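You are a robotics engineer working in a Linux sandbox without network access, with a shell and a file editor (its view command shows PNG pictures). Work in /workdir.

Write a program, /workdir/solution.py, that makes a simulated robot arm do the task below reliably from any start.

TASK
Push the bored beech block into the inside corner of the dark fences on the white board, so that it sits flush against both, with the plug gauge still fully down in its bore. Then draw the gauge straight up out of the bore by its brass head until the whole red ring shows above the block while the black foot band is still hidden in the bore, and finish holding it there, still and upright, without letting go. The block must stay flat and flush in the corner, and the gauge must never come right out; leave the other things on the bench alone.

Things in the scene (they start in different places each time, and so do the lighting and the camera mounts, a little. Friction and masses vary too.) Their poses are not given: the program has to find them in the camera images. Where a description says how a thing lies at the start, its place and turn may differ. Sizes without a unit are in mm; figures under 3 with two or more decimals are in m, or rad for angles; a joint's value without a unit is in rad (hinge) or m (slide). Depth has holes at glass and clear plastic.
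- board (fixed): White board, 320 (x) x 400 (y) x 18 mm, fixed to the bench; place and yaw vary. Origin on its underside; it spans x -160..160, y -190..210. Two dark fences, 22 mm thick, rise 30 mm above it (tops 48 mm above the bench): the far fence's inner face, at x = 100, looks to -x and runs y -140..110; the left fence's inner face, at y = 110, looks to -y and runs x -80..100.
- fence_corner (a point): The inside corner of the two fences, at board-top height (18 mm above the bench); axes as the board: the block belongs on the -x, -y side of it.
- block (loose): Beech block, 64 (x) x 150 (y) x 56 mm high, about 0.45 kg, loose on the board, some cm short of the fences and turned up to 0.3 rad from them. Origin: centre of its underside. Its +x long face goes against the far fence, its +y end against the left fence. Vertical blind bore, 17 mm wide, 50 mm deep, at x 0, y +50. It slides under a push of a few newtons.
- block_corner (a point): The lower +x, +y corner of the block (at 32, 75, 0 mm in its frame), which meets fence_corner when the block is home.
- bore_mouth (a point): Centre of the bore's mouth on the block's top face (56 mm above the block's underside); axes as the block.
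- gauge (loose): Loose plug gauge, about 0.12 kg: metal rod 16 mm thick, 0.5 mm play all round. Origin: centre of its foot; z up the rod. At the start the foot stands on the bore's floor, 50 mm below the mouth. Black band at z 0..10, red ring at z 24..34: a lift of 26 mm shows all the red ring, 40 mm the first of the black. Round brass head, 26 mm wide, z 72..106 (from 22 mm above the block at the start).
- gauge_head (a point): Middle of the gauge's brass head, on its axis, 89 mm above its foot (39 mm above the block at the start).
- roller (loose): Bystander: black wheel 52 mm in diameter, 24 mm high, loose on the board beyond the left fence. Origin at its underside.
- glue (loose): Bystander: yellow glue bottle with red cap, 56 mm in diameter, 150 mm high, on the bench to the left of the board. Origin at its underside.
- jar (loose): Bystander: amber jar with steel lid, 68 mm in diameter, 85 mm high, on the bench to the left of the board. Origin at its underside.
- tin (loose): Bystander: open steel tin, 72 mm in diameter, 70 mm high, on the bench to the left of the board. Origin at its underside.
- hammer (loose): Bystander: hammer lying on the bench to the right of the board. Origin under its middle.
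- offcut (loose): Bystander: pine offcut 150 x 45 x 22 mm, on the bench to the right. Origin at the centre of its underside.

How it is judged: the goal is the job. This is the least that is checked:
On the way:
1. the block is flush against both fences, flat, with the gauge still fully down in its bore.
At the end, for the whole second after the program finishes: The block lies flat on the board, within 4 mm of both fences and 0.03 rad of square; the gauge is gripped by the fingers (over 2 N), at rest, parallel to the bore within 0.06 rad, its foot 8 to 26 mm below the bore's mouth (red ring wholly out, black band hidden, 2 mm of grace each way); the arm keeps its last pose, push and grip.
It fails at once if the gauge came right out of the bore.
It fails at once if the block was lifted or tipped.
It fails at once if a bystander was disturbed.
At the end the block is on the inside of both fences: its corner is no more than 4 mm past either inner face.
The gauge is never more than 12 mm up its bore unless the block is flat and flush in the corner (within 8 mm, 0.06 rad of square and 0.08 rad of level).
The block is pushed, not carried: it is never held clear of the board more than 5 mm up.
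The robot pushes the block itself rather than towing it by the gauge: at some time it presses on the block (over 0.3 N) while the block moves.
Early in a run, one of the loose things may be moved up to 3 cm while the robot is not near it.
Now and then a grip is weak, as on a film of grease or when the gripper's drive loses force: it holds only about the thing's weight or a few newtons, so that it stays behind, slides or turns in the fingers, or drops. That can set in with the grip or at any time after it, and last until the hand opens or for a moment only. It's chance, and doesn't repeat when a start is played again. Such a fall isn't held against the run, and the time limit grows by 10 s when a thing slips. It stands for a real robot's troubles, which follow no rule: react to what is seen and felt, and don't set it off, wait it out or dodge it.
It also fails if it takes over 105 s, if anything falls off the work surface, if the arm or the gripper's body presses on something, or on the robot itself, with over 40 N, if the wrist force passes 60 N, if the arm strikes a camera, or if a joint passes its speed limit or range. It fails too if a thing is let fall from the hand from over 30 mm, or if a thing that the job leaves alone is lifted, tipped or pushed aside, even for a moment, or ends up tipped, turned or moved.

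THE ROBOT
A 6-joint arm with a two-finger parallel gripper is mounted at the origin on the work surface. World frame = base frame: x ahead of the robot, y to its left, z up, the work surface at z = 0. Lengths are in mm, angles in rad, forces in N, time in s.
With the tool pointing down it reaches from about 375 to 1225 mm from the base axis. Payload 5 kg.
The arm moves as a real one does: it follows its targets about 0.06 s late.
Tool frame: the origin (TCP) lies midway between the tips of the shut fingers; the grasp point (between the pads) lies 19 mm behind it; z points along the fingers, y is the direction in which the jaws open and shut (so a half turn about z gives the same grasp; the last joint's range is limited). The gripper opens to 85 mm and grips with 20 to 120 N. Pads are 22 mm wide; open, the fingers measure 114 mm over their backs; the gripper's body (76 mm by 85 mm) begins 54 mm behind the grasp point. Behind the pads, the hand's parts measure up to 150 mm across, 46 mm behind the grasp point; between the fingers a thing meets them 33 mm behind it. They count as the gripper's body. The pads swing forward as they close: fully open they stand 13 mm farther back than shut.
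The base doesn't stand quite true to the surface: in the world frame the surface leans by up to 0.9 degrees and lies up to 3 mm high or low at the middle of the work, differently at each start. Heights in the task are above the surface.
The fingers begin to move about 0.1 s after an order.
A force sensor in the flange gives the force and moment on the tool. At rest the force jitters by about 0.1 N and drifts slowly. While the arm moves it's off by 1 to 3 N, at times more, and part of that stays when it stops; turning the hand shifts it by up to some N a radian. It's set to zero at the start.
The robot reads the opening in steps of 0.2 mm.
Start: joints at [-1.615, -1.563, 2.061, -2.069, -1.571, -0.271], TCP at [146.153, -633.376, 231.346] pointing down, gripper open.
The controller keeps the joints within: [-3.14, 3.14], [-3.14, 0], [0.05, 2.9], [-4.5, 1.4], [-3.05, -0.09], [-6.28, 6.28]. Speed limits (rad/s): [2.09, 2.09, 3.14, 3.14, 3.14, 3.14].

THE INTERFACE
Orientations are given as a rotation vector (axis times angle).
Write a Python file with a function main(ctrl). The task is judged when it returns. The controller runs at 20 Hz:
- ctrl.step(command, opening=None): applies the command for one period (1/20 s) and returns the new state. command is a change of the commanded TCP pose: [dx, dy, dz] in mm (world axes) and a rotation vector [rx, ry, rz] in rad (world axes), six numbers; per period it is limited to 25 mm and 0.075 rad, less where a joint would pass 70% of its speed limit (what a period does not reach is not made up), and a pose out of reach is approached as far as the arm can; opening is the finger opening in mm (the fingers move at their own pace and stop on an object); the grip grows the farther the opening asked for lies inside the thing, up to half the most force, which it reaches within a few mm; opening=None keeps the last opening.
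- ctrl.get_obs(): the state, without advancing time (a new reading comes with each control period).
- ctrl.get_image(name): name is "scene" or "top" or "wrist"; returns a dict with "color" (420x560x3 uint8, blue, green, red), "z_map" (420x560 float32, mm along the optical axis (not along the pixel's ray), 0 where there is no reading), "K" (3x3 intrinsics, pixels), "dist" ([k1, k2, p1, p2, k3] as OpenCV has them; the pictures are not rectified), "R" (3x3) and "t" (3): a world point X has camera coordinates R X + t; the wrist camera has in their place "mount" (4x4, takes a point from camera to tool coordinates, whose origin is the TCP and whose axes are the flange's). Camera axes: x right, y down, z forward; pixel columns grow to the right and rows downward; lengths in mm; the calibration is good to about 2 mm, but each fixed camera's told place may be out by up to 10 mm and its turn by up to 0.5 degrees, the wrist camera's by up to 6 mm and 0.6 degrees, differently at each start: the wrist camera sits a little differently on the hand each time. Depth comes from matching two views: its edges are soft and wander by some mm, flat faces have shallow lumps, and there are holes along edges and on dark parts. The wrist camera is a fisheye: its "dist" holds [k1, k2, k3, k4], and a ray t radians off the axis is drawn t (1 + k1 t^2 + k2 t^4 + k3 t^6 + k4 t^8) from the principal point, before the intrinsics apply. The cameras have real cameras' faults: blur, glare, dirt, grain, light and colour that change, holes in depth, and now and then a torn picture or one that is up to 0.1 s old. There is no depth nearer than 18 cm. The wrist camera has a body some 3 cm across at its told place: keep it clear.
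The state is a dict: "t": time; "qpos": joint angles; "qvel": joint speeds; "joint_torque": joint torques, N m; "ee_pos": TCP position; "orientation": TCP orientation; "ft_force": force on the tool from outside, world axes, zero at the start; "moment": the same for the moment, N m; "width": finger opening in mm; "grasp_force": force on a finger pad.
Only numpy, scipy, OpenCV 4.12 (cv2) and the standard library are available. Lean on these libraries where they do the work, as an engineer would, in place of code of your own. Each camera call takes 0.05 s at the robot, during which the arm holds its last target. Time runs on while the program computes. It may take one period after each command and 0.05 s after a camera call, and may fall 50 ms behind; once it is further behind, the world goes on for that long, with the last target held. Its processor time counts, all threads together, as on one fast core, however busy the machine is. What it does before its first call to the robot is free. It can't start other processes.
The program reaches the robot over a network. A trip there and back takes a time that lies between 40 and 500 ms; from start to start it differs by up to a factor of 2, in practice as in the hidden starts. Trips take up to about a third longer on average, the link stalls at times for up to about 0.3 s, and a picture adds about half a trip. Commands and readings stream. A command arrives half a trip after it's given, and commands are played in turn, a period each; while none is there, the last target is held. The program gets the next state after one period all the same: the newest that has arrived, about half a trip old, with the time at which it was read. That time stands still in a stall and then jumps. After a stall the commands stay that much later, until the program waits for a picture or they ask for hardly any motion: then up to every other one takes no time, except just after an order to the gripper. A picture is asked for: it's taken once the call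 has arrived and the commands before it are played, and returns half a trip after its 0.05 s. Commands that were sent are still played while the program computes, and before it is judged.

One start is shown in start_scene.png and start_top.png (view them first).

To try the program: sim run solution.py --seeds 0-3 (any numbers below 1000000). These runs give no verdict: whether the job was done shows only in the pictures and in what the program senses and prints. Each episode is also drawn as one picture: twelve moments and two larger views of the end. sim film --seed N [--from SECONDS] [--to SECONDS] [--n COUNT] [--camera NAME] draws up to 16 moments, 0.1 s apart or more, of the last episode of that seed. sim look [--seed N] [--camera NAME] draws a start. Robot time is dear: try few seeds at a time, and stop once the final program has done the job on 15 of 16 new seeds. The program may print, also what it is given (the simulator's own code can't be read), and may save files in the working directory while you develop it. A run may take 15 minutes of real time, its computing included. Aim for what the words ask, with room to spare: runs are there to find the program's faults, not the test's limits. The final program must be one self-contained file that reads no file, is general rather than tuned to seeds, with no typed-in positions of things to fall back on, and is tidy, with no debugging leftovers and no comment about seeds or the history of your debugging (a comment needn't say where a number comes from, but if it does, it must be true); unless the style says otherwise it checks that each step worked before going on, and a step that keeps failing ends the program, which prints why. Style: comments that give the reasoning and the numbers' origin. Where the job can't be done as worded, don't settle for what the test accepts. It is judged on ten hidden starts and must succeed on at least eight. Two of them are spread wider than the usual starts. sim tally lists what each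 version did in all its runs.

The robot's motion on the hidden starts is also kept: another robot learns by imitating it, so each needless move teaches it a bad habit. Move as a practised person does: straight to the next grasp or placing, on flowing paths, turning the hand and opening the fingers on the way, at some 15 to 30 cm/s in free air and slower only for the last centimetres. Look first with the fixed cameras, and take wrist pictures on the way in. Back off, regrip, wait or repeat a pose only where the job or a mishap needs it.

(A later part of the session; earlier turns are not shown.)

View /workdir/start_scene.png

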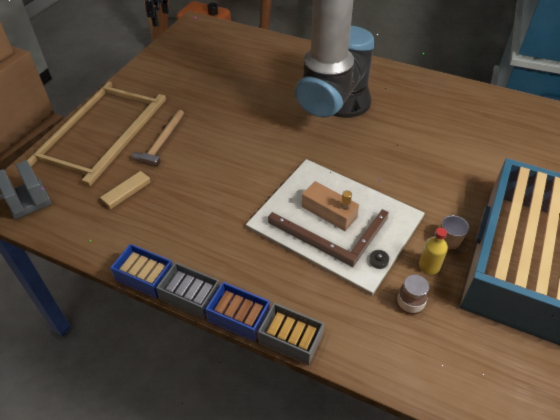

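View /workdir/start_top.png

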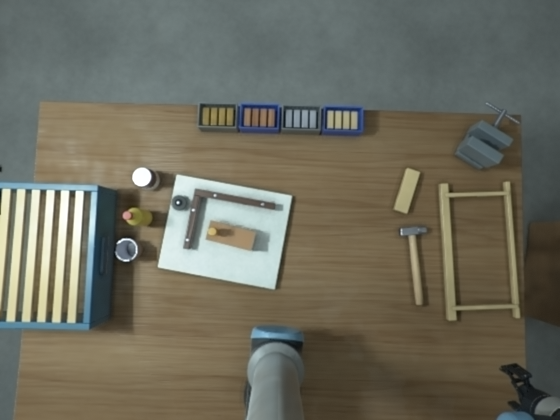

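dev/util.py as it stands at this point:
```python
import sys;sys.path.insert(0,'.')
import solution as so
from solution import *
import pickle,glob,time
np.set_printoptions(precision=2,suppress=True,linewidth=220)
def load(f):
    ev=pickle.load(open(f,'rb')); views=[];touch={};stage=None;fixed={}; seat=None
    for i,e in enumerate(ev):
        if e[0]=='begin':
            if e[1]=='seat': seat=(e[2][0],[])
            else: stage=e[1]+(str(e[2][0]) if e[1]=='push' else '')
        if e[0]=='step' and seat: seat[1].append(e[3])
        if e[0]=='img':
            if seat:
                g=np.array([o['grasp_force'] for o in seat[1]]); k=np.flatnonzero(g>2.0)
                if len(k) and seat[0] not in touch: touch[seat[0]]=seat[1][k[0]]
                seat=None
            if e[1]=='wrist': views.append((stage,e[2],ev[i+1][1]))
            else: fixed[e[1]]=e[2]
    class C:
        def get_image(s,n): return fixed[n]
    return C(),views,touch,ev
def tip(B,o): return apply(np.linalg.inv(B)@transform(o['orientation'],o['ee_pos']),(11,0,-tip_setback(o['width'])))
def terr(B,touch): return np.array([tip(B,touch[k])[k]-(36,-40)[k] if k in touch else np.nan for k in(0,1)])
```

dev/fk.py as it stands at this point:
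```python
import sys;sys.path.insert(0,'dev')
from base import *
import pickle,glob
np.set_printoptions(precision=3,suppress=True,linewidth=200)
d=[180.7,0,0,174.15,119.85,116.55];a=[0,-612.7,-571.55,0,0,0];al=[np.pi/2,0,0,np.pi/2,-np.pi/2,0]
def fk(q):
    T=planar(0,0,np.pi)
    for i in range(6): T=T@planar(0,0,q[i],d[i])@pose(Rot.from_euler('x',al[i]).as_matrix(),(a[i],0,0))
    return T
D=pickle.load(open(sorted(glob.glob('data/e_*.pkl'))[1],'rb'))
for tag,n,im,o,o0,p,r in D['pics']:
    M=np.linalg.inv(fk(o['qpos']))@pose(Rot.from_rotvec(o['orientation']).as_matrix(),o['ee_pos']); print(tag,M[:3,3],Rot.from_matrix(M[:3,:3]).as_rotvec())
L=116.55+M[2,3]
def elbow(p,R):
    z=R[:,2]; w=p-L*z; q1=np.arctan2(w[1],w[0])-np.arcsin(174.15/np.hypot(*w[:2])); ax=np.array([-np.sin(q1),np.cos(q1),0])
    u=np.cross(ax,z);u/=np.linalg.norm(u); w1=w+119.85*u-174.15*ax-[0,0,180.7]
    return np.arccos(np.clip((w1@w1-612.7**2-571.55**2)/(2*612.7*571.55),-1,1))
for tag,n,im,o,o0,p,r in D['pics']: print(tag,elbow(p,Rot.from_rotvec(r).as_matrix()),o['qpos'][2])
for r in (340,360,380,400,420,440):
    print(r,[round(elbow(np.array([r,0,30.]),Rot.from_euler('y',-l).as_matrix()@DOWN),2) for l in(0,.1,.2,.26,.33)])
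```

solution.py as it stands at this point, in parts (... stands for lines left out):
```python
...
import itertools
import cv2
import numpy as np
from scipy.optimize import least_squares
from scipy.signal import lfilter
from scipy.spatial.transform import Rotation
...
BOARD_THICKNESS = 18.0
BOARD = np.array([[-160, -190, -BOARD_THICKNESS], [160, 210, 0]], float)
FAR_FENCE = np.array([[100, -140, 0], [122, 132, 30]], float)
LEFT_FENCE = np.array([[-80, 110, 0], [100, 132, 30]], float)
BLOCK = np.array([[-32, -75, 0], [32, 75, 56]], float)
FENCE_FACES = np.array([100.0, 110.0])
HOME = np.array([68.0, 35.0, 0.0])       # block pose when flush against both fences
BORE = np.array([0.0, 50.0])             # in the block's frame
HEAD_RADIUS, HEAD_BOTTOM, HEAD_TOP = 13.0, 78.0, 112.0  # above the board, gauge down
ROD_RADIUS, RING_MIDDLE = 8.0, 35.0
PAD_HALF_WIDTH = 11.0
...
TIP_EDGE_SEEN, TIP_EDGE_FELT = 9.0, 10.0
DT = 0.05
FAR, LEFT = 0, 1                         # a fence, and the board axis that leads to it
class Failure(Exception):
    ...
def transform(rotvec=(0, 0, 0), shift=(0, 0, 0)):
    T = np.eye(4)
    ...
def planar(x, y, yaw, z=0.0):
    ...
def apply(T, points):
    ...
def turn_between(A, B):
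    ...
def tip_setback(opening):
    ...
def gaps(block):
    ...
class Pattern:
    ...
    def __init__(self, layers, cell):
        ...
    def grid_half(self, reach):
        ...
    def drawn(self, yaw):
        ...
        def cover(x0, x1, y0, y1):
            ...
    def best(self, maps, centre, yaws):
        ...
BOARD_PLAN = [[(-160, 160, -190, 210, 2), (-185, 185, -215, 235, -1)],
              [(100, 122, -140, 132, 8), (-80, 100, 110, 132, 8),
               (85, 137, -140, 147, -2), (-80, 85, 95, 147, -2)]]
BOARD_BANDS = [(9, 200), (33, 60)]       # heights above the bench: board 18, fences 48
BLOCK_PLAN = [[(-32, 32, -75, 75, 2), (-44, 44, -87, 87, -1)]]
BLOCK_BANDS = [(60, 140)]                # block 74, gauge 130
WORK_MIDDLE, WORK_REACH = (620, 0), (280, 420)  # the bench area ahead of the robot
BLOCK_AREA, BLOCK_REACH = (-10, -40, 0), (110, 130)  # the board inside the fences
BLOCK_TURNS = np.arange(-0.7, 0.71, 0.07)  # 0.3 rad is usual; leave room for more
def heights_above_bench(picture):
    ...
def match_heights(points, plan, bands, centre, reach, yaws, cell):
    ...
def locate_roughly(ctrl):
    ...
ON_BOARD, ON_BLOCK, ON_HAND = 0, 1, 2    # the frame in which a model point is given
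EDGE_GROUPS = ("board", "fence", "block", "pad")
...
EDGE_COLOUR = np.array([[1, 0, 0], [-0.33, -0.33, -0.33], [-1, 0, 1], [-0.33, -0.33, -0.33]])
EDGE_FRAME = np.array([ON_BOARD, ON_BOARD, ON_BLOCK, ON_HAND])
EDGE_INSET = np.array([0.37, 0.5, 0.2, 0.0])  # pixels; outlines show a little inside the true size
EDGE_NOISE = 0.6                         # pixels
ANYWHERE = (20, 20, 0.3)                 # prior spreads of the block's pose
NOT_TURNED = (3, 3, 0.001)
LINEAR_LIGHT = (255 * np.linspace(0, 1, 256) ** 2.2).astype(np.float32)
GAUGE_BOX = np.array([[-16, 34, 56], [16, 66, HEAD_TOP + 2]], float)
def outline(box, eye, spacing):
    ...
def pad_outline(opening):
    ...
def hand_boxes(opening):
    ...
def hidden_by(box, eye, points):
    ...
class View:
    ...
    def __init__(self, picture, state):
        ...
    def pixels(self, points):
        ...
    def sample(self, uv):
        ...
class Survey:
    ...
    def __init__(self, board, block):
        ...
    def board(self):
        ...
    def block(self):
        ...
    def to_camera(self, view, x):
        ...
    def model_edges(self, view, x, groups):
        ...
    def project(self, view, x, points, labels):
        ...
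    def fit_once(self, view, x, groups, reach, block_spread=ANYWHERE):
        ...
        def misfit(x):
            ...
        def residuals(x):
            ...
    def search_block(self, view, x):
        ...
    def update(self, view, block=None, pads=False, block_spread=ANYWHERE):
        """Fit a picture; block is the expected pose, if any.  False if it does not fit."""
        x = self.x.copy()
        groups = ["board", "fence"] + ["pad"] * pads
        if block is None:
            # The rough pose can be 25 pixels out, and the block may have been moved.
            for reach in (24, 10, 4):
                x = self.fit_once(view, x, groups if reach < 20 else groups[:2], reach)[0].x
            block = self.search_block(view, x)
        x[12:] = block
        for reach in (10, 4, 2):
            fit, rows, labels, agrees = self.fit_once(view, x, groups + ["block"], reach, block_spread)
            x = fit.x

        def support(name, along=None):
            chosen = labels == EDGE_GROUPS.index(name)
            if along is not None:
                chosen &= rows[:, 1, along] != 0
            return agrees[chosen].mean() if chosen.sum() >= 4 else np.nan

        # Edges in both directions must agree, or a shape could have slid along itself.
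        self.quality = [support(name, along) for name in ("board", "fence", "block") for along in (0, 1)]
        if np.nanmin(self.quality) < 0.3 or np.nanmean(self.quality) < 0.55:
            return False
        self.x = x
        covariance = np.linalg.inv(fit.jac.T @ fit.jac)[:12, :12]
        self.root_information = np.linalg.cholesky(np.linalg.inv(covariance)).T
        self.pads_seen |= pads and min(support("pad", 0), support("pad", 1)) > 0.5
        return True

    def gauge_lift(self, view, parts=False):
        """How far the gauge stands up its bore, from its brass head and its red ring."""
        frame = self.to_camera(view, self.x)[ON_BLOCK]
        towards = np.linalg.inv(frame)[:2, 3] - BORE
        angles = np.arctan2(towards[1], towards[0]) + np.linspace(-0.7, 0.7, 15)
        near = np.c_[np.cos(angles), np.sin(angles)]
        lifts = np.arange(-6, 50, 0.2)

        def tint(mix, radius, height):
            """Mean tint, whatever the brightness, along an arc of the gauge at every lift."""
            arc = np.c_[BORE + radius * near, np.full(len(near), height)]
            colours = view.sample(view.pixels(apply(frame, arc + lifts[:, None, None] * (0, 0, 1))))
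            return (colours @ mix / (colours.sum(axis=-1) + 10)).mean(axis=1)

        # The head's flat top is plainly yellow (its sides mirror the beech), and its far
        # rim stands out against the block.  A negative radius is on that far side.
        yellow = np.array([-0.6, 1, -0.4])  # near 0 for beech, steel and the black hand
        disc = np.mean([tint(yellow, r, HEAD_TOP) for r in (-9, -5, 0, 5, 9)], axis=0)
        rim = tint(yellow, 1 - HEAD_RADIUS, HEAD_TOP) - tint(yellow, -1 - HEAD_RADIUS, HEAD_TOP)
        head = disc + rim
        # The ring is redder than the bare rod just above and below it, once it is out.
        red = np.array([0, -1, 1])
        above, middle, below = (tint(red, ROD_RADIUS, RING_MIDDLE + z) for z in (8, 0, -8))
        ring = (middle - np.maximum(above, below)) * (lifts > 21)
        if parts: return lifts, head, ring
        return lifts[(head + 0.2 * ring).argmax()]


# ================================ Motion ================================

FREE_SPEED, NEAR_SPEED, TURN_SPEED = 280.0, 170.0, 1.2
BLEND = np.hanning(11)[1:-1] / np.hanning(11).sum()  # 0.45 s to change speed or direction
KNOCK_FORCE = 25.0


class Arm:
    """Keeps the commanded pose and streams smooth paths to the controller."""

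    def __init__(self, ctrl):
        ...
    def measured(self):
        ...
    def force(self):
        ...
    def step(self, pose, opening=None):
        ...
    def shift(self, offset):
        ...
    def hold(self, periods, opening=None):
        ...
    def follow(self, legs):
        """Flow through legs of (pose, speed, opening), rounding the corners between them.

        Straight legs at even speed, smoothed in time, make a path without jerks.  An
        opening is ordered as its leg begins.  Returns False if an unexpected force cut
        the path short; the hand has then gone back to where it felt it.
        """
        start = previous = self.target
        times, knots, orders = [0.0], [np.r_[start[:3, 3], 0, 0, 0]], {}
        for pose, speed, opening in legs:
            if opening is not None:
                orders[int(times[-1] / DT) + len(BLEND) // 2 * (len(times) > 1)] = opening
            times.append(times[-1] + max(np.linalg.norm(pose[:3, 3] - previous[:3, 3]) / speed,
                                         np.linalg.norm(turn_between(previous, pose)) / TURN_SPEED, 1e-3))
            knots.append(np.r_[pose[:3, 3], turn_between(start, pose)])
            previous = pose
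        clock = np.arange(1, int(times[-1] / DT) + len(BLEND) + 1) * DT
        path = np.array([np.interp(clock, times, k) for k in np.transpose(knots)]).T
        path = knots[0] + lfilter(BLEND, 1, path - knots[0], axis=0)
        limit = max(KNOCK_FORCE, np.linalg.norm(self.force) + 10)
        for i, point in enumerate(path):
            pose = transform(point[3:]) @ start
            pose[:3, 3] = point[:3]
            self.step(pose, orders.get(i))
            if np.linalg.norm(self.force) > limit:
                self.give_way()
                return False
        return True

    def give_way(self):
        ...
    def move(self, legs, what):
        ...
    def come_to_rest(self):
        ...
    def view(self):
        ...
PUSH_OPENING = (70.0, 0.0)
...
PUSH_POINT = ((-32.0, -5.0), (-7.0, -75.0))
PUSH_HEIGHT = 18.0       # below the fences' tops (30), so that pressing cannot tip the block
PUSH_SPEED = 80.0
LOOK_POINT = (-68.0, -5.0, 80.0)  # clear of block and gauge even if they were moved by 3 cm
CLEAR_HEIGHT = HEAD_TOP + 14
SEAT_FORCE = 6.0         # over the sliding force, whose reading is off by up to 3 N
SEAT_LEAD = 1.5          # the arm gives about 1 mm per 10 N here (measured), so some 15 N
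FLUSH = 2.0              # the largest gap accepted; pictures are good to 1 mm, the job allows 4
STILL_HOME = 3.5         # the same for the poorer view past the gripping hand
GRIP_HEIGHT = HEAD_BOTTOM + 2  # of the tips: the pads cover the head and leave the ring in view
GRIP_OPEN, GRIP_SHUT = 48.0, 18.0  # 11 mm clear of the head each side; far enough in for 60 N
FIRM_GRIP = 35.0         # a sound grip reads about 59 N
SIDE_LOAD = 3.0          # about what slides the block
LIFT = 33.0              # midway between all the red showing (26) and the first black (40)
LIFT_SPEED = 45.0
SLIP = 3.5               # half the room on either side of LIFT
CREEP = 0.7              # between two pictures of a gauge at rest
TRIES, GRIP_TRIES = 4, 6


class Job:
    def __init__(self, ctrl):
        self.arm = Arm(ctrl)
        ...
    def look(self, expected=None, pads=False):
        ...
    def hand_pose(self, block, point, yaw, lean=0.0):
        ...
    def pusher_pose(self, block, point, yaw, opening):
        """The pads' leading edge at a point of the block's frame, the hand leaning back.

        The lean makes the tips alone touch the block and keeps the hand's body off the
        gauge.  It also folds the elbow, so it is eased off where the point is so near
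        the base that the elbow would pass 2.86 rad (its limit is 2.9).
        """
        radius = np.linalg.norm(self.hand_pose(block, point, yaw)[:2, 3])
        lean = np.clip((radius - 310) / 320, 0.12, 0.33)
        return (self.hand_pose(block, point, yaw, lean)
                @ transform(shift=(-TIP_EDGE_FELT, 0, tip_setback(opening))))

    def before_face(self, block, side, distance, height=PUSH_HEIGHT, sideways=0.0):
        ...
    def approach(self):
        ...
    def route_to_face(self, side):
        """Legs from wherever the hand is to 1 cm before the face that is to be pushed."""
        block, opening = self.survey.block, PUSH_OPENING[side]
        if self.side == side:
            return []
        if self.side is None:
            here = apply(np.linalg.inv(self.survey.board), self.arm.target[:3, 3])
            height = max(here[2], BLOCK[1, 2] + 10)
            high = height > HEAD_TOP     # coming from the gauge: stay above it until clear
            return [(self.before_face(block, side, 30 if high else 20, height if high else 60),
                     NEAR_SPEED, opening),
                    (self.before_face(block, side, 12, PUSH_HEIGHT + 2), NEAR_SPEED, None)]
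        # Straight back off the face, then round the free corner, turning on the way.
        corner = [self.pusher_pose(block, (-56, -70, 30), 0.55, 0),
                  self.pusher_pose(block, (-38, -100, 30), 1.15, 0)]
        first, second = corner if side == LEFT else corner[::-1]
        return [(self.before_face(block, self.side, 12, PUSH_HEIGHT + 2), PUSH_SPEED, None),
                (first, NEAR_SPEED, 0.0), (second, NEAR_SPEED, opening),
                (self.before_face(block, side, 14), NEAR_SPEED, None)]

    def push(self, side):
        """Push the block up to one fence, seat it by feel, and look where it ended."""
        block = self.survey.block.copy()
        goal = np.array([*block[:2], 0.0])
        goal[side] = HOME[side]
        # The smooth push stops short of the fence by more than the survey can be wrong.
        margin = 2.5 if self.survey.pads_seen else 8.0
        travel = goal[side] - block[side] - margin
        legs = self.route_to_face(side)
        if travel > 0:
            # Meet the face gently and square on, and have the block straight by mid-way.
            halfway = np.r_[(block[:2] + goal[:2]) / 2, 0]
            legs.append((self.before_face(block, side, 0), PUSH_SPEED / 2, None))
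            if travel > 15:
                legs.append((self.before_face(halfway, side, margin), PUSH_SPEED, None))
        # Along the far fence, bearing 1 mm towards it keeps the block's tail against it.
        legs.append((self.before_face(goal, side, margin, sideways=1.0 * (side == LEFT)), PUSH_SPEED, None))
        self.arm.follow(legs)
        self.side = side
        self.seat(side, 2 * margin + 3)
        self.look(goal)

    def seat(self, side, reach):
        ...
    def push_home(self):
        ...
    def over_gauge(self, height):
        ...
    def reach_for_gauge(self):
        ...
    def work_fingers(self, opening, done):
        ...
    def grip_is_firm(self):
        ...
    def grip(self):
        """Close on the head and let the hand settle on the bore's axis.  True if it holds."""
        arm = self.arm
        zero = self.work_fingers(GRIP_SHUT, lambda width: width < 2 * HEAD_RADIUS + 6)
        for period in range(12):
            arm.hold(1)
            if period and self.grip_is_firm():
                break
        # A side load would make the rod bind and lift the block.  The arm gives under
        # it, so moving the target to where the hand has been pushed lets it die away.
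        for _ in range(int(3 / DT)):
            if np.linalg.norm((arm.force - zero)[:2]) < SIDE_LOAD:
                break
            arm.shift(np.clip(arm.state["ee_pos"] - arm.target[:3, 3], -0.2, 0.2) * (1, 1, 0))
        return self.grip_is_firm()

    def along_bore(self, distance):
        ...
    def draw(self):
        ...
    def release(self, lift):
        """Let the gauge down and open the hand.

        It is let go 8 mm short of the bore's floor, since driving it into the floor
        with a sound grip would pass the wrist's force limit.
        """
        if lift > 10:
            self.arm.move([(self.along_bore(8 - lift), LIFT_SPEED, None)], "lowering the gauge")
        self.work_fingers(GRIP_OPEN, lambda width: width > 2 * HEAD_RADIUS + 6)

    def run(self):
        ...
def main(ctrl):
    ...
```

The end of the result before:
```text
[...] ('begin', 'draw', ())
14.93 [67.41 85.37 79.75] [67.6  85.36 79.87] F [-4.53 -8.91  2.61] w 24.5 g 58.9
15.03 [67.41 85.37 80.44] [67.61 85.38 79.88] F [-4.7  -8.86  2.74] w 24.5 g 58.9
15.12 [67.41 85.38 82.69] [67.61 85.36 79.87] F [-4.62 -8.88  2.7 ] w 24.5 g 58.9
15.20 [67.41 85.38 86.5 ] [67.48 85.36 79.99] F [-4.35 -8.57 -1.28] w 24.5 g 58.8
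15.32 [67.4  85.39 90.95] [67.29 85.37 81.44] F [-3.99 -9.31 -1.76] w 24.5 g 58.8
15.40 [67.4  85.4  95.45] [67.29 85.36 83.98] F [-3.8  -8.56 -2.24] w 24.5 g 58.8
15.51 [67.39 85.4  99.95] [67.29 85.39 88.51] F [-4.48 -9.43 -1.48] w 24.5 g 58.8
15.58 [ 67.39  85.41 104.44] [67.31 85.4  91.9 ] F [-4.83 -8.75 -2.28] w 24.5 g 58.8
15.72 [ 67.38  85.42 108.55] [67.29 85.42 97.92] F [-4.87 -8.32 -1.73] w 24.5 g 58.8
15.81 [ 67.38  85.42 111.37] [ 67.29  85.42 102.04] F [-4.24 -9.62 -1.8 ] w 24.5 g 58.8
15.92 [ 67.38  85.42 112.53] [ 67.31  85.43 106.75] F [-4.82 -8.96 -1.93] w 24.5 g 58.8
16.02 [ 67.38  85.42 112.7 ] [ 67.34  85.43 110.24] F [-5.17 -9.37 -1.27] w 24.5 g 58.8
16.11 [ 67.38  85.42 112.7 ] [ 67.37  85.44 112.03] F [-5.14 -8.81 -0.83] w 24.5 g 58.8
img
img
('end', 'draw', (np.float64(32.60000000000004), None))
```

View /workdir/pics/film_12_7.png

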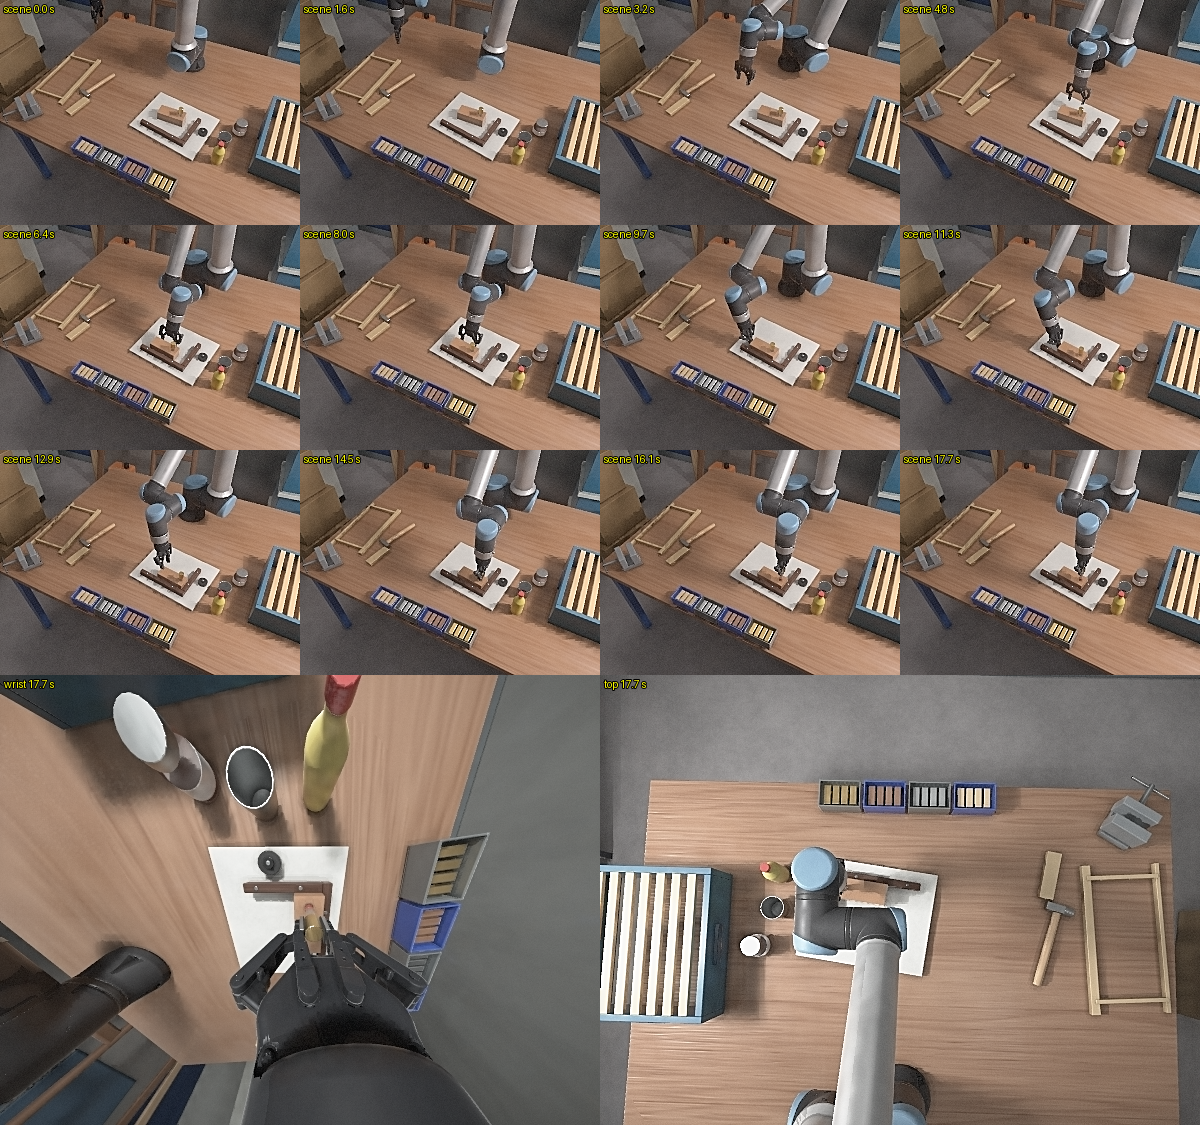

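```bash
cd /workdir; python3 - <<'E'
s=open('solution.py').read()
def rep(a,b):
    global s
    assert s.count(a)==1,(s.count(a),a)
    s=s.replace(a,b)
a=s.index("        def support(name");b=s.index("        self.x = x\n")
s=s[:a]+'''        def support(names, along):
            chosen = np.isin(labels, [EDGE_GROUPS.index(n) for n in names]) & (rows[:, 1, along] != 0)
            return agrees[chosen].mean() if chosen.sum() >= 4 else np.nan

        # Edges in both directions must agree, or a shape could have slid along itself.
        shares = [support(names, along) for names in (["board", "fence"], ["block"]) for along in (0, 1)]
        self.quality = shares
        if np.isnan(shares).sum() > 1 or np.nanmin(shares) < 0.4:
            return False
'''+s[b:]
rep('''pads and min(support("pad", 0), support("pad", 1)) > 0.5''','''pads and support(["pad"], 0) > 0.5 and support(["pad"], 1) > 0.5''')
rep('''        rim = tint(yellow, 1 - HEAD_RADIUS, HEAD_TOP) - tint(yellow, -1 - HEAD_RADIUS, HEAD_TOP)
''','''        edge = -(HEAD_RADIUS - 1)        # the rim is eased by about 1 mm
        rim = tint(yellow, edge + 1, HEAD_TOP) - tint(yellow, edge - 1, HEAD_TOP)
''')
rep("(head + 0.2 * ring)","(head + 0.3 * ring)")
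rep("limit = max(KNOCK_FORCE, np.linalg.norm(self.force) + 10)","limit = np.linalg.norm(self.force) + KNOCK_FORCE")
rep("KNOCK_FORCE = 25.0","KNOCK_FORCE = 22.0                       # more than sliding the block and the sensor's errors add")
rep('''                (first, NEAR_SPEED, 0.0), (second, NEAR_SPEED, opening),
                (self.before_face(block, side, 14), NEAR_SPEED, None)]''','''                (first, NEAR_SPEED, 0.0), (second, NEAR_SPEED, None),
                (self.before_face(block, side, 14), NEAR_SPEED, opening)]''')
rep("margin = 2.5 if","margin = 2.0 if")
rep('''        legs.append((self.before_face(goal, side, margin, sideways=1.0 * (side == LEFT)), PUSH_SPEED, None))
        self.arm.follow(legs)
''','''        end = self.before_face(goal, side, margin, sideways=1.0 if side == LEFT else 0.0)
        if not self.arm.follow(legs + [(end, PUSH_SPEED, None)]):
            if np.linalg.norm(self.arm.target[:3, 3] - end[:3, 3]) > 10:  # not the fence, come early
                raise Failure("the hand or the block met something during the push")
''')
rep('''        for period in range(12):
            arm.hold(1)
            if period and self.grip_is_firm():
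                break
''','''        deadline = arm.state["t"] + 0.5  # by the readings' clock, which stands still in a stall
        while not self.grip_is_firm() and arm.state["t"] < deadline:
            arm.hold(1)
''')
rep("self.along_bore(8 - lift)","self.along_bore(8 - min(lift, LIFT))")
open('solution.py','w').write(s)
E
cat > dev/inject.py <<'E'

_n={'push':0,'draw':0}
_push,_draw=Job.push,Job.draw
def _p(self,side):
    _push(self,side); _n['push']+=1; print('pushed',side)
    if _n['push']==2: self.survey.block[0]-=3     # pretend a gap at the far fence
    if _n['push']==3: self.survey.block[1]-=3     # then at the left one
def _d(self):
    lift,tr=_draw(self); _n['draw']+=1; print('drawn',lift,tr)
    if _n['draw']==1: return lift,'injected weak grip'
    if _n['draw']==2: self.survey.block[0]-=4; return lift,'injected far gap'
    if _n['draw']==3: self.survey.block[1]-=4; return lift,'injected left gap'
    return lift,tr
Job.push,Job.draw=_p,_d
E
cat solution.py dev/inject.py dev/rec_tail.py > dev/inj.py; sim run dev/inj.py --seeds 5; cat solution.py dev/rec_tail.py > dev/rec.py; sim run dev/rec.py --seeds 9-14
```

```text
seed 5: ran (54.68 s, 0.17 s of it while the program computed)
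  peaks (forces smoothed over 0.04 s; joint_speed as a share of its limit): {'wrist_N': 18.87, 'joint_speed': 0.55}
  printed:
    t=4.7 fit True gaps [107.29  89.65] yaw -0.252 mount [-2.71  4.18 -2.26] tilt [10.5   0.27]
    t=8.5 fit True gaps [-0.37 79.65] yaw 0.001 mount [-2.86  4.22 -2.21] tilt [10.3  2. ]
    pushed 0
    t=13.3 fit True gaps [-0.54 -0.1 ] yaw -0.001 mount [-2.73  4.46 -2.31] tilt [ 9.42 -2.46]
    pushed 1
    t=16.9 fit True gaps [-0.37  0.74] yaw 0.002 mount [-2.5   4.57 -2.27] tilt [10.35 -2.39]
    pushed 0
    t=20.4 fit True gaps [-0.65 -0.13] yaw -0.001 mount [-2.5   4.61 -2.23] tilt [10.11 -2.83]
    pushed 1
    t=25.0 fit True gaps [-1.18  0.56] yaw 0.000 mount [-2.29  4.49 -2.5 ] tilt [10.94 -2.3 ]
    drawn 31.800000000000033 None
    Trying again: injected weak grip.
    t=29.5 fit True gaps [-0.96  0.3 ] yaw 0.000 mount [-2.17  4.44 -2.57] tilt [11.44 -1.97]
    drawn 32.400000000000034 None
    Trying again: injected far gap.
    t=36.3 fit True gaps [-0.24  0.64] yaw 0.002 mount [-2.15  4.47 -2.56] tilt [11.61 -1.94]
    pushed 0
    t=41.8 fit True gaps [-0.97  0.24] yaw 0.000 mount [-2.07  4.42 -2.59] tilt [11.93 -1.71]
    drawn 31.400000000000034 None
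    Trying again: injected left gap.
    t=48.3 fit True gaps [-0.56 -0.38] yaw -0.001 mount [-2.08  4.47 -2.61] tilt [11.62 -1.81]
    pushed 1
    t=53.0 fit True gaps [-0.86 -0.15] yaw -0.000 mount [-2.03  4.44 -2.62] tilt [11.88 -1.62]
    drawn 31.600000000000037 None
    Done: the block is home and the gauge is held 32 mm up its bore.
    /workdir/data/r_1799224858423.pkl
seed 5 drawn, picture: /workdir/pics/film_13_5.png
1 run
seed 9: ran (16.87 s, 0.19 s of it while the program computed)
  peaks (forces smoothed over 0.04 s; joint_speed as a share of its limit): {'wrist_N': 17.19, 'joint_speed': 0.54}
  printed:
    t=4.1 fit True gaps [77.42 59.26] yaw 0.235 mount [-2.93 -0.56  0.24] tilt [-4.52  2.1 ]
    t=6.9 fit True gaps [-0.14 49.83] yaw 0.001 mount [-2.61 -1.12  0.27] tilt [-2.96  6.59]
    t=10.9 fit True gaps [-0.72 -0.03] yaw -0.001 mount [-2.8  -0.98  0.83] tilt [-4.78  7.63]
    t=15.3 fit True gaps [-0.68 -0.16] yaw -0.000 mount [-2.33 -1.03  0.74] tilt [-3.14  8.92]
    Done: the block is home and the gauge is held 32 mm up its bore.
    /workdir/data/r_1799224877294.pkl
seed 10: ran (17.64 s, 0.19 s of it while the program computed)
  peaks (forces smoothed over 0.04 s; joint_speed as a share of its limit): {'wrist_N': 16.19, 'joint_speed': 0.52}
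  printed:
    t=3.7 fit True gaps [ 84.27 100.34] yaw 0.196 mount [ 2.32 -2.26 -4.82] tilt [2.64 9.31]
    t=6.9 fit True gaps [ 0.11 92.74] yaw -0.001 mount [ 2.68 -2.3  -4.92] tilt [ 3.74 10.61]
    t=11.6 fit True gaps [-0.03  0.51] yaw 0.003 mount [ 2.22 -2.26 -4.82] tilt [1.16 9.32]
    t=16.0 fit True gaps [-0.09  0.26] yaw 0.000 mount [ 2.7  -2.26 -4.81] tilt [ 2.7  10.47]
    Done: the block is home and the gauge is held 33 mm up its bore.
    /workdir/data/r_1799224877885.pkl
seed 11: ran (17.02 s, 0.18 s of it while the program computed)
  peaks (forces smoothed over 0.04 s; joint_speed as a share of its limit): {'wrist_N': 18.08, 'joint_speed': 0.58}
  printed:
    t=3.6 fit True gaps [100.02  57.28] yaw -0.207 mount [-2.23 -4.2  -3.96] tilt [-7.28 -3.29]
    t=7.0 fit True gaps [ 0.05 48.81] yaw -0.002 mount [-1.97 -3.75 -3.71] tilt [-5.77 -6.64]
    t=10.9 fit True gaps [-0.4  0.2] yaw 0.001 mount [-1.54 -3.64 -3.61] tilt [-5.56 -9.67]
    t=15.4 fit True gaps [-0.38  0.61] yaw -0.000 mount [-1.06 -3.69 -3.64] tilt [-3.57 -8.47]
    Done: the block is home and the gauge is held 32 mm up its bore.
    /workdir/data/r_1799224875267.pkl
seed 12: ran (18.12 s, 0.18 s of it while the program computed)
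  peaks (forces smoothed over 0.04 s; joint_speed as a share of its limit): {'wrist_N': 20.03, 'joint_speed': 0.58}
  printed:
    t=4.7 fit True gaps [91.82 96.37] yaw -0.217 mount [-0.52  0.08  2.7 ] tilt [ 1.03 -9.97]
    t=7.9 fit True gaps [-0.37 88.63] yaw 0.001 mount [-0.68  0.26  2.68] tilt [ -0.73 -10.34]
    t=12.2 fit True gaps [-0.4  -0.11] yaw 0.003 mount [-1.54  0.69  2.97] tilt [ -7.43 -14.36]
    t=16.6 fit True gaps [-0.91 -0.21] yaw -0.000 mount [-1.07  0.71  3.01] tilt [ -5.87 -13.72]
    Done: the block is home and the gauge is held 32 mm up its bore.
    /workdir/data/r_1799224875624.pkl
seed 13: ran (18.45 s, 0.16 s of it while the program computed)
  peaks (forces smoothed over 0.04 s; joint_speed as a share of its limit): {'wrist_N': 18.68, 'joint_speed': 0.56}
  printed:
    t=4.5 fit True gaps [108.38  59.47] yaw -0.274 mount [-3.67 -0.86  1.36] tilt [-1.08  3.01]
    t=7.9 fit True gaps [-0.31 47.94] yaw -0.000 mount [-3.83 -1.74  1.67] tilt [0.22 8.27]
    t=12.2 fit True gaps [-0.52  0.29] yaw 0.001 mount [-3.4  -1.48  1.73] tilt [-0.12  3.5 ]
    t=16.8 fit True gaps [-0.64 -0.1 ] yaw 0.000 mount [-2.9  -1.57  1.58] tilt [1.96 4.69]
    Done: the block is home and the gauge is held 32 mm up its bore.
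    /workdir/data/r_1799224893086.pkl
seed 14: ran (17.04 s, 0.16 s of it while the program computed)
  peaks (forces smoothed over 0.04 s; joint_speed as a share of its limit): {'wrist_N': 17.67, 'joint_speed': 0.49}
  printed:
    t=3.4 fit True gaps [71.88 74.65] yaw 0.122 mount [-2.12 -3.02 -1.01] tilt [-4.05 -5.18]
    t=6.5 fit True gaps [-0.18 70.2 ] yaw -0.001 mount [-2.34 -2.54 -1.08] tilt [-5.38 -8.6 ]
    t=10.9 fit True gaps [-0.67  0.09] yaw 0.001 mount [-2.52 -2.53 -0.68] tilt [-6.48 -7.13]
    t=15.3 fit True gaps [-0.68  0.44] yaw -0.000 mount [-2.29 -2.54 -0.72] tilt [-5.72 -6.61]
    Done: the block is home and the gauge is held 31 mm up its bore.
    /workdir/data/r_1799224892445.pkl
seed 9 drawn, picture: /workdir/pics/film_19_9.png
seed 10 drawn, picture: /workdir/pics/film_19_10.png
seed 11 drawn, picture: /workdir/pics/film_19_11.png
seed 12 drawn, picture: /workdir/pics/film_19_12.png
seed 13 drawn, picture: /workdir/pics/film_19_13.png
seed 14 drawn, picture: /workdir/pics/film_19_14.png
6 run
```

```bash
cd /workdir; cat > dev/stress.py <<'E'
from util import *
rng=np.random.default_rng(int(sys.argv[1]))
def spoil(im,P):
    c=(im['color']/255.)**2.2*P['gain']*P['cast']
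    yy,xx=np.mgrid[:420,:560]
    for x,y,s,a in P['glare']: c=c+a*np.exp(-((xx-x)**2+(yy-y)**2)/2/s**2)[...,None]
    for x,y,s,a in P['dirt']: c=c*(1-a*np.exp(-((xx-x)**2+(yy-y)**2)/2/s**2))[...,None]
    c=cv2.GaussianBlur(c,(0,0),P['blur']); c=np.clip(c,0,1)**(1/2.2)*255+rng.normal(0,P['noise'],c.shape)
    return dict(im,color=np.uint8(np.clip(c,0,255)))
E=[];fails=0;n=0
for f in sorted(glob.glob('data/r_*.pkl'))[5:]:
    C,views,touch,ev=load(f)
    if len(views)<5 or len(views)>6: continue
    B,k=locate_roughly(C)
    for trial in range(5):
        P=dict(gain=np.exp(rng.uniform(-1.3,.6)),cast=np.exp(rng.uniform(-.25,.25,3)),blur=rng.uniform(.1,1.3),noise=rng.uniform(0,8),
          glare=[(rng.uniform(150,420),rng.uniform(100,320),rng.uniform(30,120),rng.uniform(0,.25))],dirt=[(rng.uniform(200,400),rng.uniform(100,320),rng.uniform(5,25),rng.uniform(0,.7)) for _ in range(3)])
        S=Survey(B@planar(*rng.uniform(-10,10,2),rng.uniform(-.03,.03)) if trial else B,k); r=[];oks=[];n+=1
        for i,(st,im,o) in enumerate(views[:5]):
            v=View(spoil(im,P) if trial else im,o); g=None if i==0 else (np.r_[68,S.block[1],0] if st=='push0' else HOME)
            if i<4: ok=S.update(v,g,i==0,ANYWHERE if i<3 else NOT_TURNED); oks.append(ok)
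            if i==0: r+=[terr(S.board,touch)[0]-1,S.pads_seen]
            if i==1: r+=[terr(S.board,touch)[1]-1,gaps(S.block)[0]]
            if i in(2,3): r+=list(gaps(S.block))
            if i>=3: S.block[:]=HOME; r+=[S.gauge_lift(v)]
            if i==4: L,h,g=S.gauge_lift(v,True); r+=[L[h.argmax()],L[g.argmax()]]
        r=np.array(r,float)
        bad=not all(oks) or abs(r[0])>1.2 or abs(r[2])>1.8 or max(r[3:6])>1.6 or abs(r[8]-33)>3 or abs(r[8]-r[9])>.65 or not r[1]
        if bad or not trial: print(f[-10:],trial,oks,r,'gain %.2f blur %.1f noise %.1f'%(P['gain'],P['blur'],P['noise']) if trial else '')
        fails+=bad;E.append(r)
print(fails,n);print(np.nanmean(E,0));print(np.nanstd(E,0))
E
python3 dev/stress.py 0
cat > dev/rough.py <<'E'
from util import *
for f in sorted(glob.glob('data/r_*.pkl')):
    C,views,touch,ev=load(f); B,k=locate_roughly(C); fit=[e for e in ev if e[0]=='fit'][0]
    print(f[-10:],B[:2,3],'yaw %.2f'%np.arctan2(B[1,0],B[0,0]),k,'moved',fit[4][12:]-k,'board err',fit[4][8:12], 'q3max %.2f'%max(e[3]['qpos'][2] for e in ev if e[0]=='step'))
for f in sorted(glob.glob('data/[ge]_*.pkl')):
    D=pickle.load(open(f,'rb'))
    for n in('top','scene'):
        im=D[n] if n in D else [p[2] for p in D['pics'] if p[1]==n][0]
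        class C:
            def get_image(s,_): return im
        B,k=locate_roughly(C()); print(n,B[:2,3],'yaw %.2f'%np.arctan2(B[1,0],B[0,0]),k)
E
python3 dev/rough.py
```

```text
714095.pkl 0 [True, True, True, True] [-0.19  1.    0.98  0.16  0.39  0.16 -0.07  0.86 32.2  32.4  31.4  32.4 ] 
714095.pkl 1 [True, True, True, True] [-0.34  1.    1.56  0.31  0.37 -0.19 -0.65  0.7  32.6  33.8  15.8  32.8 ] gain 0.97 blur 1.3 noise 7.8
714095.pkl 2 [True, True, True, True] [-0.48  1.    1.92  0.89  0.48 -0.43 -0.01  0.86 32.2  32.4  32.4  32.4 ] gain 1.65 blur 0.9 noise 4.8
714693.pkl 0 [True, True, True, True] [ 0.03  1.    0.96  0.15 -0.02  0.06 -0.08  0.   31.8  31.8  32.   31.8 ] 
715141.pkl 0 [True, True, True, True] [ 0.18  1.    0.31  0.16  0.17  0.12 -0.13  0.71 33.   33.   32.4  33.  ] 
715141.pkl 3 [True, True, True, True] [ 0.39  1.    0.36  0.35  0.46  0.27  0.09  2.15 34.6  33.4   2.2  33.6 ] gain 0.31 blur 1.2 noise 4.8
875267.pkl 0 [True, True, True, True] [-0.07  1.    1.12  0.05 -0.42  0.17 -0.39  0.56 32.4  32.4  32.2  32.4 ] 
875624.pkl 0 [True, True, True, True] [ 0.03  1.    0.85 -0.37 -0.43 -0.11 -0.89 -0.2  32.   32.2  30.6  32.4 ] 
875624.pkl 1 [True, True, True, True] [ 0.25  1.    0.74 -0.39 -0.67 -0.08 -0.98  0.4  34.6  18.   18.   33.2 ] gain 0.68 blur 0.6 noise 4.5
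875624.pkl 4 [True, True, True, True] [ 0.06  1.    0.83 -0.54 -0.46 -0.01 -0.88 -0.2  30.8  34.   18.   33.6 ] gain 0.56 blur 0.5 noise 6.5
877294.pkl 0 [True, True, True, True] [-0.22  1.    0.77 -0.14 -0.72 -0.03 -0.67 -0.14 31.6  31.6  30.8  31.6 ] 
877885.pkl 0 [True, True, True, True] [-0.01  1.    0.28  0.11 -0.02  0.53 -0.12  0.24 33.   33.   33.   33.  ] 
892445.pkl 0 [True, True, True, True] [ 0.35  1.    0.43 -0.18 -0.67  0.12 -0.69  0.49 31.8  31.4  30.8  32.2 ] 
892445.pkl 1 [True, True, True, True] [ 0.23  1.    0.44 -0.14 -0.6   0.13 -0.72  0.42 32.8  31.6  30.6  32.6 ] gain 0.93 blur 0.3 noise 2.2
892445.pkl 3 [True, True, True, True] [ 0.35  1.    0.64 -0.23 -0.65  0.   -0.8   0.7  32.4  31.4  30.6  32.2 ] gain 1.29 blur 0.6 noise 2.8
893086.pkl 0 [True, True, True, True] [-0.16  1.    0.86 -0.31 -0.52  0.27 -0.62 -0.12 32.   31.8  31.6  32.  ] 
893086.pkl 2 [True, True, True, True] [-0.14  1.    1.09 -0.04 -0.37  0.07 -0.64  0.8  32.4  31.2  29.4  31.4 ] gain 0.73 blur 1.0 noise 6.6
8 45
[-0.    1.    0.89 -0.01 -0.27  0.05 -0.47  0.36 32.51 32.15 26.7  32.67]
[ 0.23  0.    0.4   0.3   0.41  0.24  0.35  0.56  0.83  2.27 10.26  0.65]
442380.pkl [519.  21.] yaw -0.06 [ 20.   -30.    -0.07] moved [-1.1  -1.04 -0.03] board err [0.   4.17 2.99 2.88] q3max 2.71
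443718.pkl [561. 112.] yaw -0.11 [-20.   -45.    -0.21] moved [ 1.23 -0.77 -0.06] board err [ 0.    2.98 -3.47 -0.34] q3max 2.68
448954.pkl [577. -91.] yaw -0.21 [  0.   -45.    -0.21] moved [ 3.14 -0.13  0.03] board err [0.01 7.15 0.05 1.22] q3max 2.63
465958.pkl [524. -69.] yaw 0.04 [-20.   -45.    -0.21] moved [2.19 2.53 0.02] board err [ 0.   -1.09  4.23 -4.87] q3max 2.76
705529.pkl [561. 112.] yaw -0.11 [-20.   -45.    -0.21] moved [0. 0. 0.] board err [0. 0. 0. 0.] q3max 2.67
714095.pkl [519.  21.] yaw -0.06 [ 20.   -30.    -0.07] moved [-1.   -0.65 -0.03] board err [-0.    1.61  2.93  3.24] q3max 2.71
714693.pkl [540.  64.] yaw 0.15 [ 15.   -40.    -0.07] moved [ 0.26 -3.74 -0.01] board err [-0.01 -2.91  3.74 -0.3 ] q3max 2.67
715141.pkl [551. 106.] yaw -0.13 [-10.   -20.     0.14] moved [0.83 2.88 0.04] board err [-0.   -2.78 -1.71  1.42] q3max 2.70
858423.pkl [561. 112.] yaw -0.11 [-20.   -45.    -0.21] moved [ 0.47  0.72 -0.04] board err [ 0.    0.51 -3.62  0.41] q3max 2.67
875267.pkl [423. -96.] yaw -0.24 [-15.   -15.    -0.21] moved [-0.89  0.91  0.  ] board err [ 0.01 11.09  0.75 -3.78] q3max 2.86
875624.pkl [497. 176.] yaw -0.17 [ -5.   -50.    -0.21] moved [-1.95 -2.74 -0.01] board err [ 0.01 -2.2  -8.34 -0.49] q3max 2.74
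877294.pkl [519.  59.] yaw 0.13 [ 10.   -15.     0.21] moved [-1.11  0.23  0.02] board err [  0.01 -10.49  -5.84  -0.07] q3max 2.72
877885.pkl [604. -80.] yaw -0.19 [  0.   -55.     0.21] moved [-1.05 -2.67 -0.01] board err [0.02 2.37 0.28 0.9 ] q3max 2.58
892445.pkl [ 540. -133.] yaw 0.20 [  5.   -35.     0.14] moved [ 0.49 -0.2  -0.02] board err [-0.02 -0.55 -7.69  0.36] q3max 2.57
893086.pkl [529.  75.] yaw -0.11 [-20.   -10.    -0.28] moved [ 1.09 -3.03  0.01] board err [-0.01 -8.67 -6.31  2.05] q3max 2.73
top [524. -69.] yaw 0.04 [-20.   -45.    -0.21]
scene [524. -69.] yaw 0.05 [-20.   -40.    -0.14]
top [ 503. -144.] yaw -0.21 [  0.   -25.    -0.21]
scene [ 486. -134.] yaw -0.19 [  5.   -30.    -0.28]
top [599.  16.] yaw 0.22 [-10. -40.   0.]
scene [604.   5.] yaw 0.22 [-10.   -45.    -0.07]
top [561. -80.] yaw -0.24 [ 10.   -15.     0.14]
scene [540. -80.] yaw -0.24 [ 10.   -10.     0.14]
```

```bash
cd /workdir; python3 - <<'E'
s=open('solution.py').read()
def rep(a,b):
    global s
    assert s.count(a)==1,(s.count(a),a)
    s=s.replace(a,b)
a=s.index("        # The head's flat top is plainly");b=s.index("# ================================ Motion")
s=s[:a]+'''        # Once it is out, the ring is redder than the bare rod just above and below it:
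        # by about 0.45 in a clear picture, against 0.06 at most where there is no ring.
        red = np.array([0, -1, 1])
        above, middle, below = (tint(red, ROD_RADIUS, RING_MIDDLE + z) for z in (8, 0, -8))
        ring = (middle - np.maximum(above, below)) * (lifts > 21)
        self.ringmax = ring.max()
        if ring.max() > 0.11:
            return np.average(lifts, weights=np.maximum(ring - 0.6 * ring.max(), 0))
        # Otherwise go by the head's flat top, which is plainly yellow (its sides mirror the
        # beech), and its far rim against the block.  A negative radius is on that far side.
        yellow = np.array([-0.6, 1, -0.4])  # near 0 for beech, steel and the black hand
        disc = np.mean([tint(yellow, r, HEAD_TOP) for r in (-9, -5, 0, 5, 9)], axis=0)
        edge = -(HEAD_RADIUS - 1)        # the rim is eased by about 1 mm
        rim = tint(yellow, edge + 1, HEAD_TOP) - tint(yellow, edge - 1, HEAD_TOP)
        return lifts[(disc + rim).argmax()]


'''+s[b:]
rep("def gauge_lift(self, view, parts=False):","def gauge_lift(self, view):")
rep("from its brass head and its red ring","from its red ring or else its brass head")
rep("CREEP = 0.7              # between two pictures of a gauge at rest","CREEP = 0.8              # two pictures of a gauge at rest agree better than this")
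rep("np.clip((radius - 310) / 320, 0.12, 0.33)","np.clip((radius - 300) / 340, 0.06, 0.33)")
rep("would pass 2.86 rad","would pass 2.88 rad")
open('solution.py','w').write(s)
t=open('dev/stress.py').read()
t=t.replace("L,h,g=S.gauge_lift(v,True); r+=[L[h.argmax()],L[g.argmax()]]","r+=[S.ringmax,r[-1]-r[-2]]").replace(">.65",">.8").replace("if bad or not trial","if bad")
t=t.replace("print(fails,n)","print('ringmin',np.sort(np.array(E)[:,10])[:5]);print(fails,n)")
open('dev/stress.py','w').write(t)
E
python3 dev/stress.py 0; python3 dev/stress.py 1
cat >> dev/fk.py <<'E'
print('rule')
for r in range(290,440,15):
    l=np.clip((r-300)/340,.06,.33); R=Rot.from_euler('y',-l).as_matrix()@DOWN
    print(r,round(l,2),[round(elbow(np.array([r,0,z])+R@[-10,0,8.2],R),3) for z in(30,100)])
E
python3 dev/fk.py | sed -n '/rule/,$p'
cat > dev/slipst.py <<'E'
from util import *
src=open('dev/stress.py').read(); rng=np.random.default_rng(0); exec(src[src.index('def spoil'):src.index('E=[]')])
C,views,touch,ev=load('data/r_1799224465958.pkl'); S=Survey(*locate_roughly(C))
for i,(st,im,o) in enumerate(views): S.update(View(im,o),None if i==0 else (np.r_[68,S.block[1],0] if st=='push0' else HOME),i==0,ANYWHERE if i<3 else NOT_TURNED)
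S.block[:]=HOME;out=[]
for t in range(40):
    P=dict(gain=np.exp(rng.uniform(-1.3,.6)),cast=np.exp(rng.uniform(-.25,.25,3)),blur=rng.uniform(.1,1.3),noise=rng.uniform(0,8),glare=[(rng.uniform(150,420),rng.uniform(100,320),rng.uniform(30,120),rng.uniform(0,.25))],dirt=[(rng.uniform(200,400),rng.uniform(100,320),rng.uniform(5,25),rng.uniform(0,.7)) for _ in range(3)])
    out.append((S.gauge_lift(View(spoil(im,P),o)),S.ringmax))
print(np.array(out).T)
E
python3 dev/slipst.py
```

```text
714095.pkl 2 [True, True, True, True] [-0.48  1.    1.92  0.89  0.48 -0.43 -0.01  0.86 32.27 32.52  0.33  0.24] gain 1.65 blur 0.9 noise 4.8
875624.pkl 1 [True, True, True, True] [  0.25   1.     0.74  -0.39  -0.67  -0.08  -0.98   0.4   33.04  18.     0.11 -15.04] gain 0.68 blur 0.6 noise 4.5
ringmin [0.11 0.12 0.13 0.13 0.15]
2 45
[-0.    1.    0.89 -0.01 -0.27  0.05 -0.47  0.36 32.72 32.4   0.27 -0.32]
[0.23 0.   0.4  0.3  0.41 0.24 0.35 0.56 0.55 2.25 0.09 2.23]
714095.pkl 4 [True, True, True, True] [-0.2   1.    1.09  0.38  0.39  0.13 -0.14  1.15  3.2   3.4   0.11  0.2 ] gain 0.28 blur 0.8 noise 0.8
875267.pkl 4 [True, True, True, True] [ 0.82  1.    2.29 -1.   -1.47 -0.97 -2.14  1.94 32.47 32.31  0.19 -0.16] gain 1.77 blur 1.2 noise 7.1
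875624.pkl 1 [True, True, True, True] [ 0.3   1.    1.23 -0.45 -0.67 -0.52 -0.96 -0.54 21.   30.2   0.09  9.2 ] gain 0.36 blur 0.7 noise 5.8
893086.pkl 2 [True, True, True, True] [ 0.44  1.    2.29 -0.53 -0.82 -0.37 -1.47 -0.03 32.49 32.47  0.25 -0.02] gain 1.49 blur 1.3 noise 3.3
ringmin [0.09 0.11 0.12 0.14 0.16]
4 45
[ 0.04  1.    0.86 -0.08 -0.31  0.05 -0.5   0.45 31.73 31.94  0.27  0.21]
[0.24 0.   0.48 0.32 0.45 0.32 0.44 0.77 4.67 4.36 0.1  1.37]
rule
290 0.06 [np.float64(2.904), np.float64(2.794)]
305 0.06 [np.float64(2.885), np.float64(2.781)]
320 0.06 [np.float64(2.863), np.float64(2.765)]
335 0.1 [np.float64(2.865), np.float64(2.77)]
350 0.15 [np.float64(2.868), np.float64(2.775)]
365 0.19 [np.float64(2.87), np.float64(2.781)]
380 0.24 [np.float64(2.872), np.float64(2.786)]
395 0.28 [np.float64(2.873), np.float64(2.792)]
410 0.32 [np.float64(2.873), np.float64(2.797)]
425 0.33 [np.float64(2.85), np.float64(2.779)]
[[-2.6  -0.6  -6.   -2.4  -2.    0.6  -2.    0.8   0.6  -2.6   1.    0.4  -2.8   0.8   0.8  -0.6   0.6  -0.2   0.8  -0.4   0.6   1.   43.4  -2.    1.    1.4  -0.6  -3.4   5.2  -1.   -0.6  -3.6   0.8   0.2   1.2   1.4
   1.2  -0.2   0.8   0.8 ]
 [ 0.03  0.01  0.01  0.01  0.01  0.01  0.01  0.03  0.01  0.    0.01  0.02  0.    0.02  0.01  0.01  0.01  0.02  0.01  0.02  0.01  0.    0.01  0.01  0.05  0.02  0.01  0.01  0.02  0.01  0.01  0.01  0.02  0.01  0.01  0.02
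   0.01  0.01  0.    0.02]]
```

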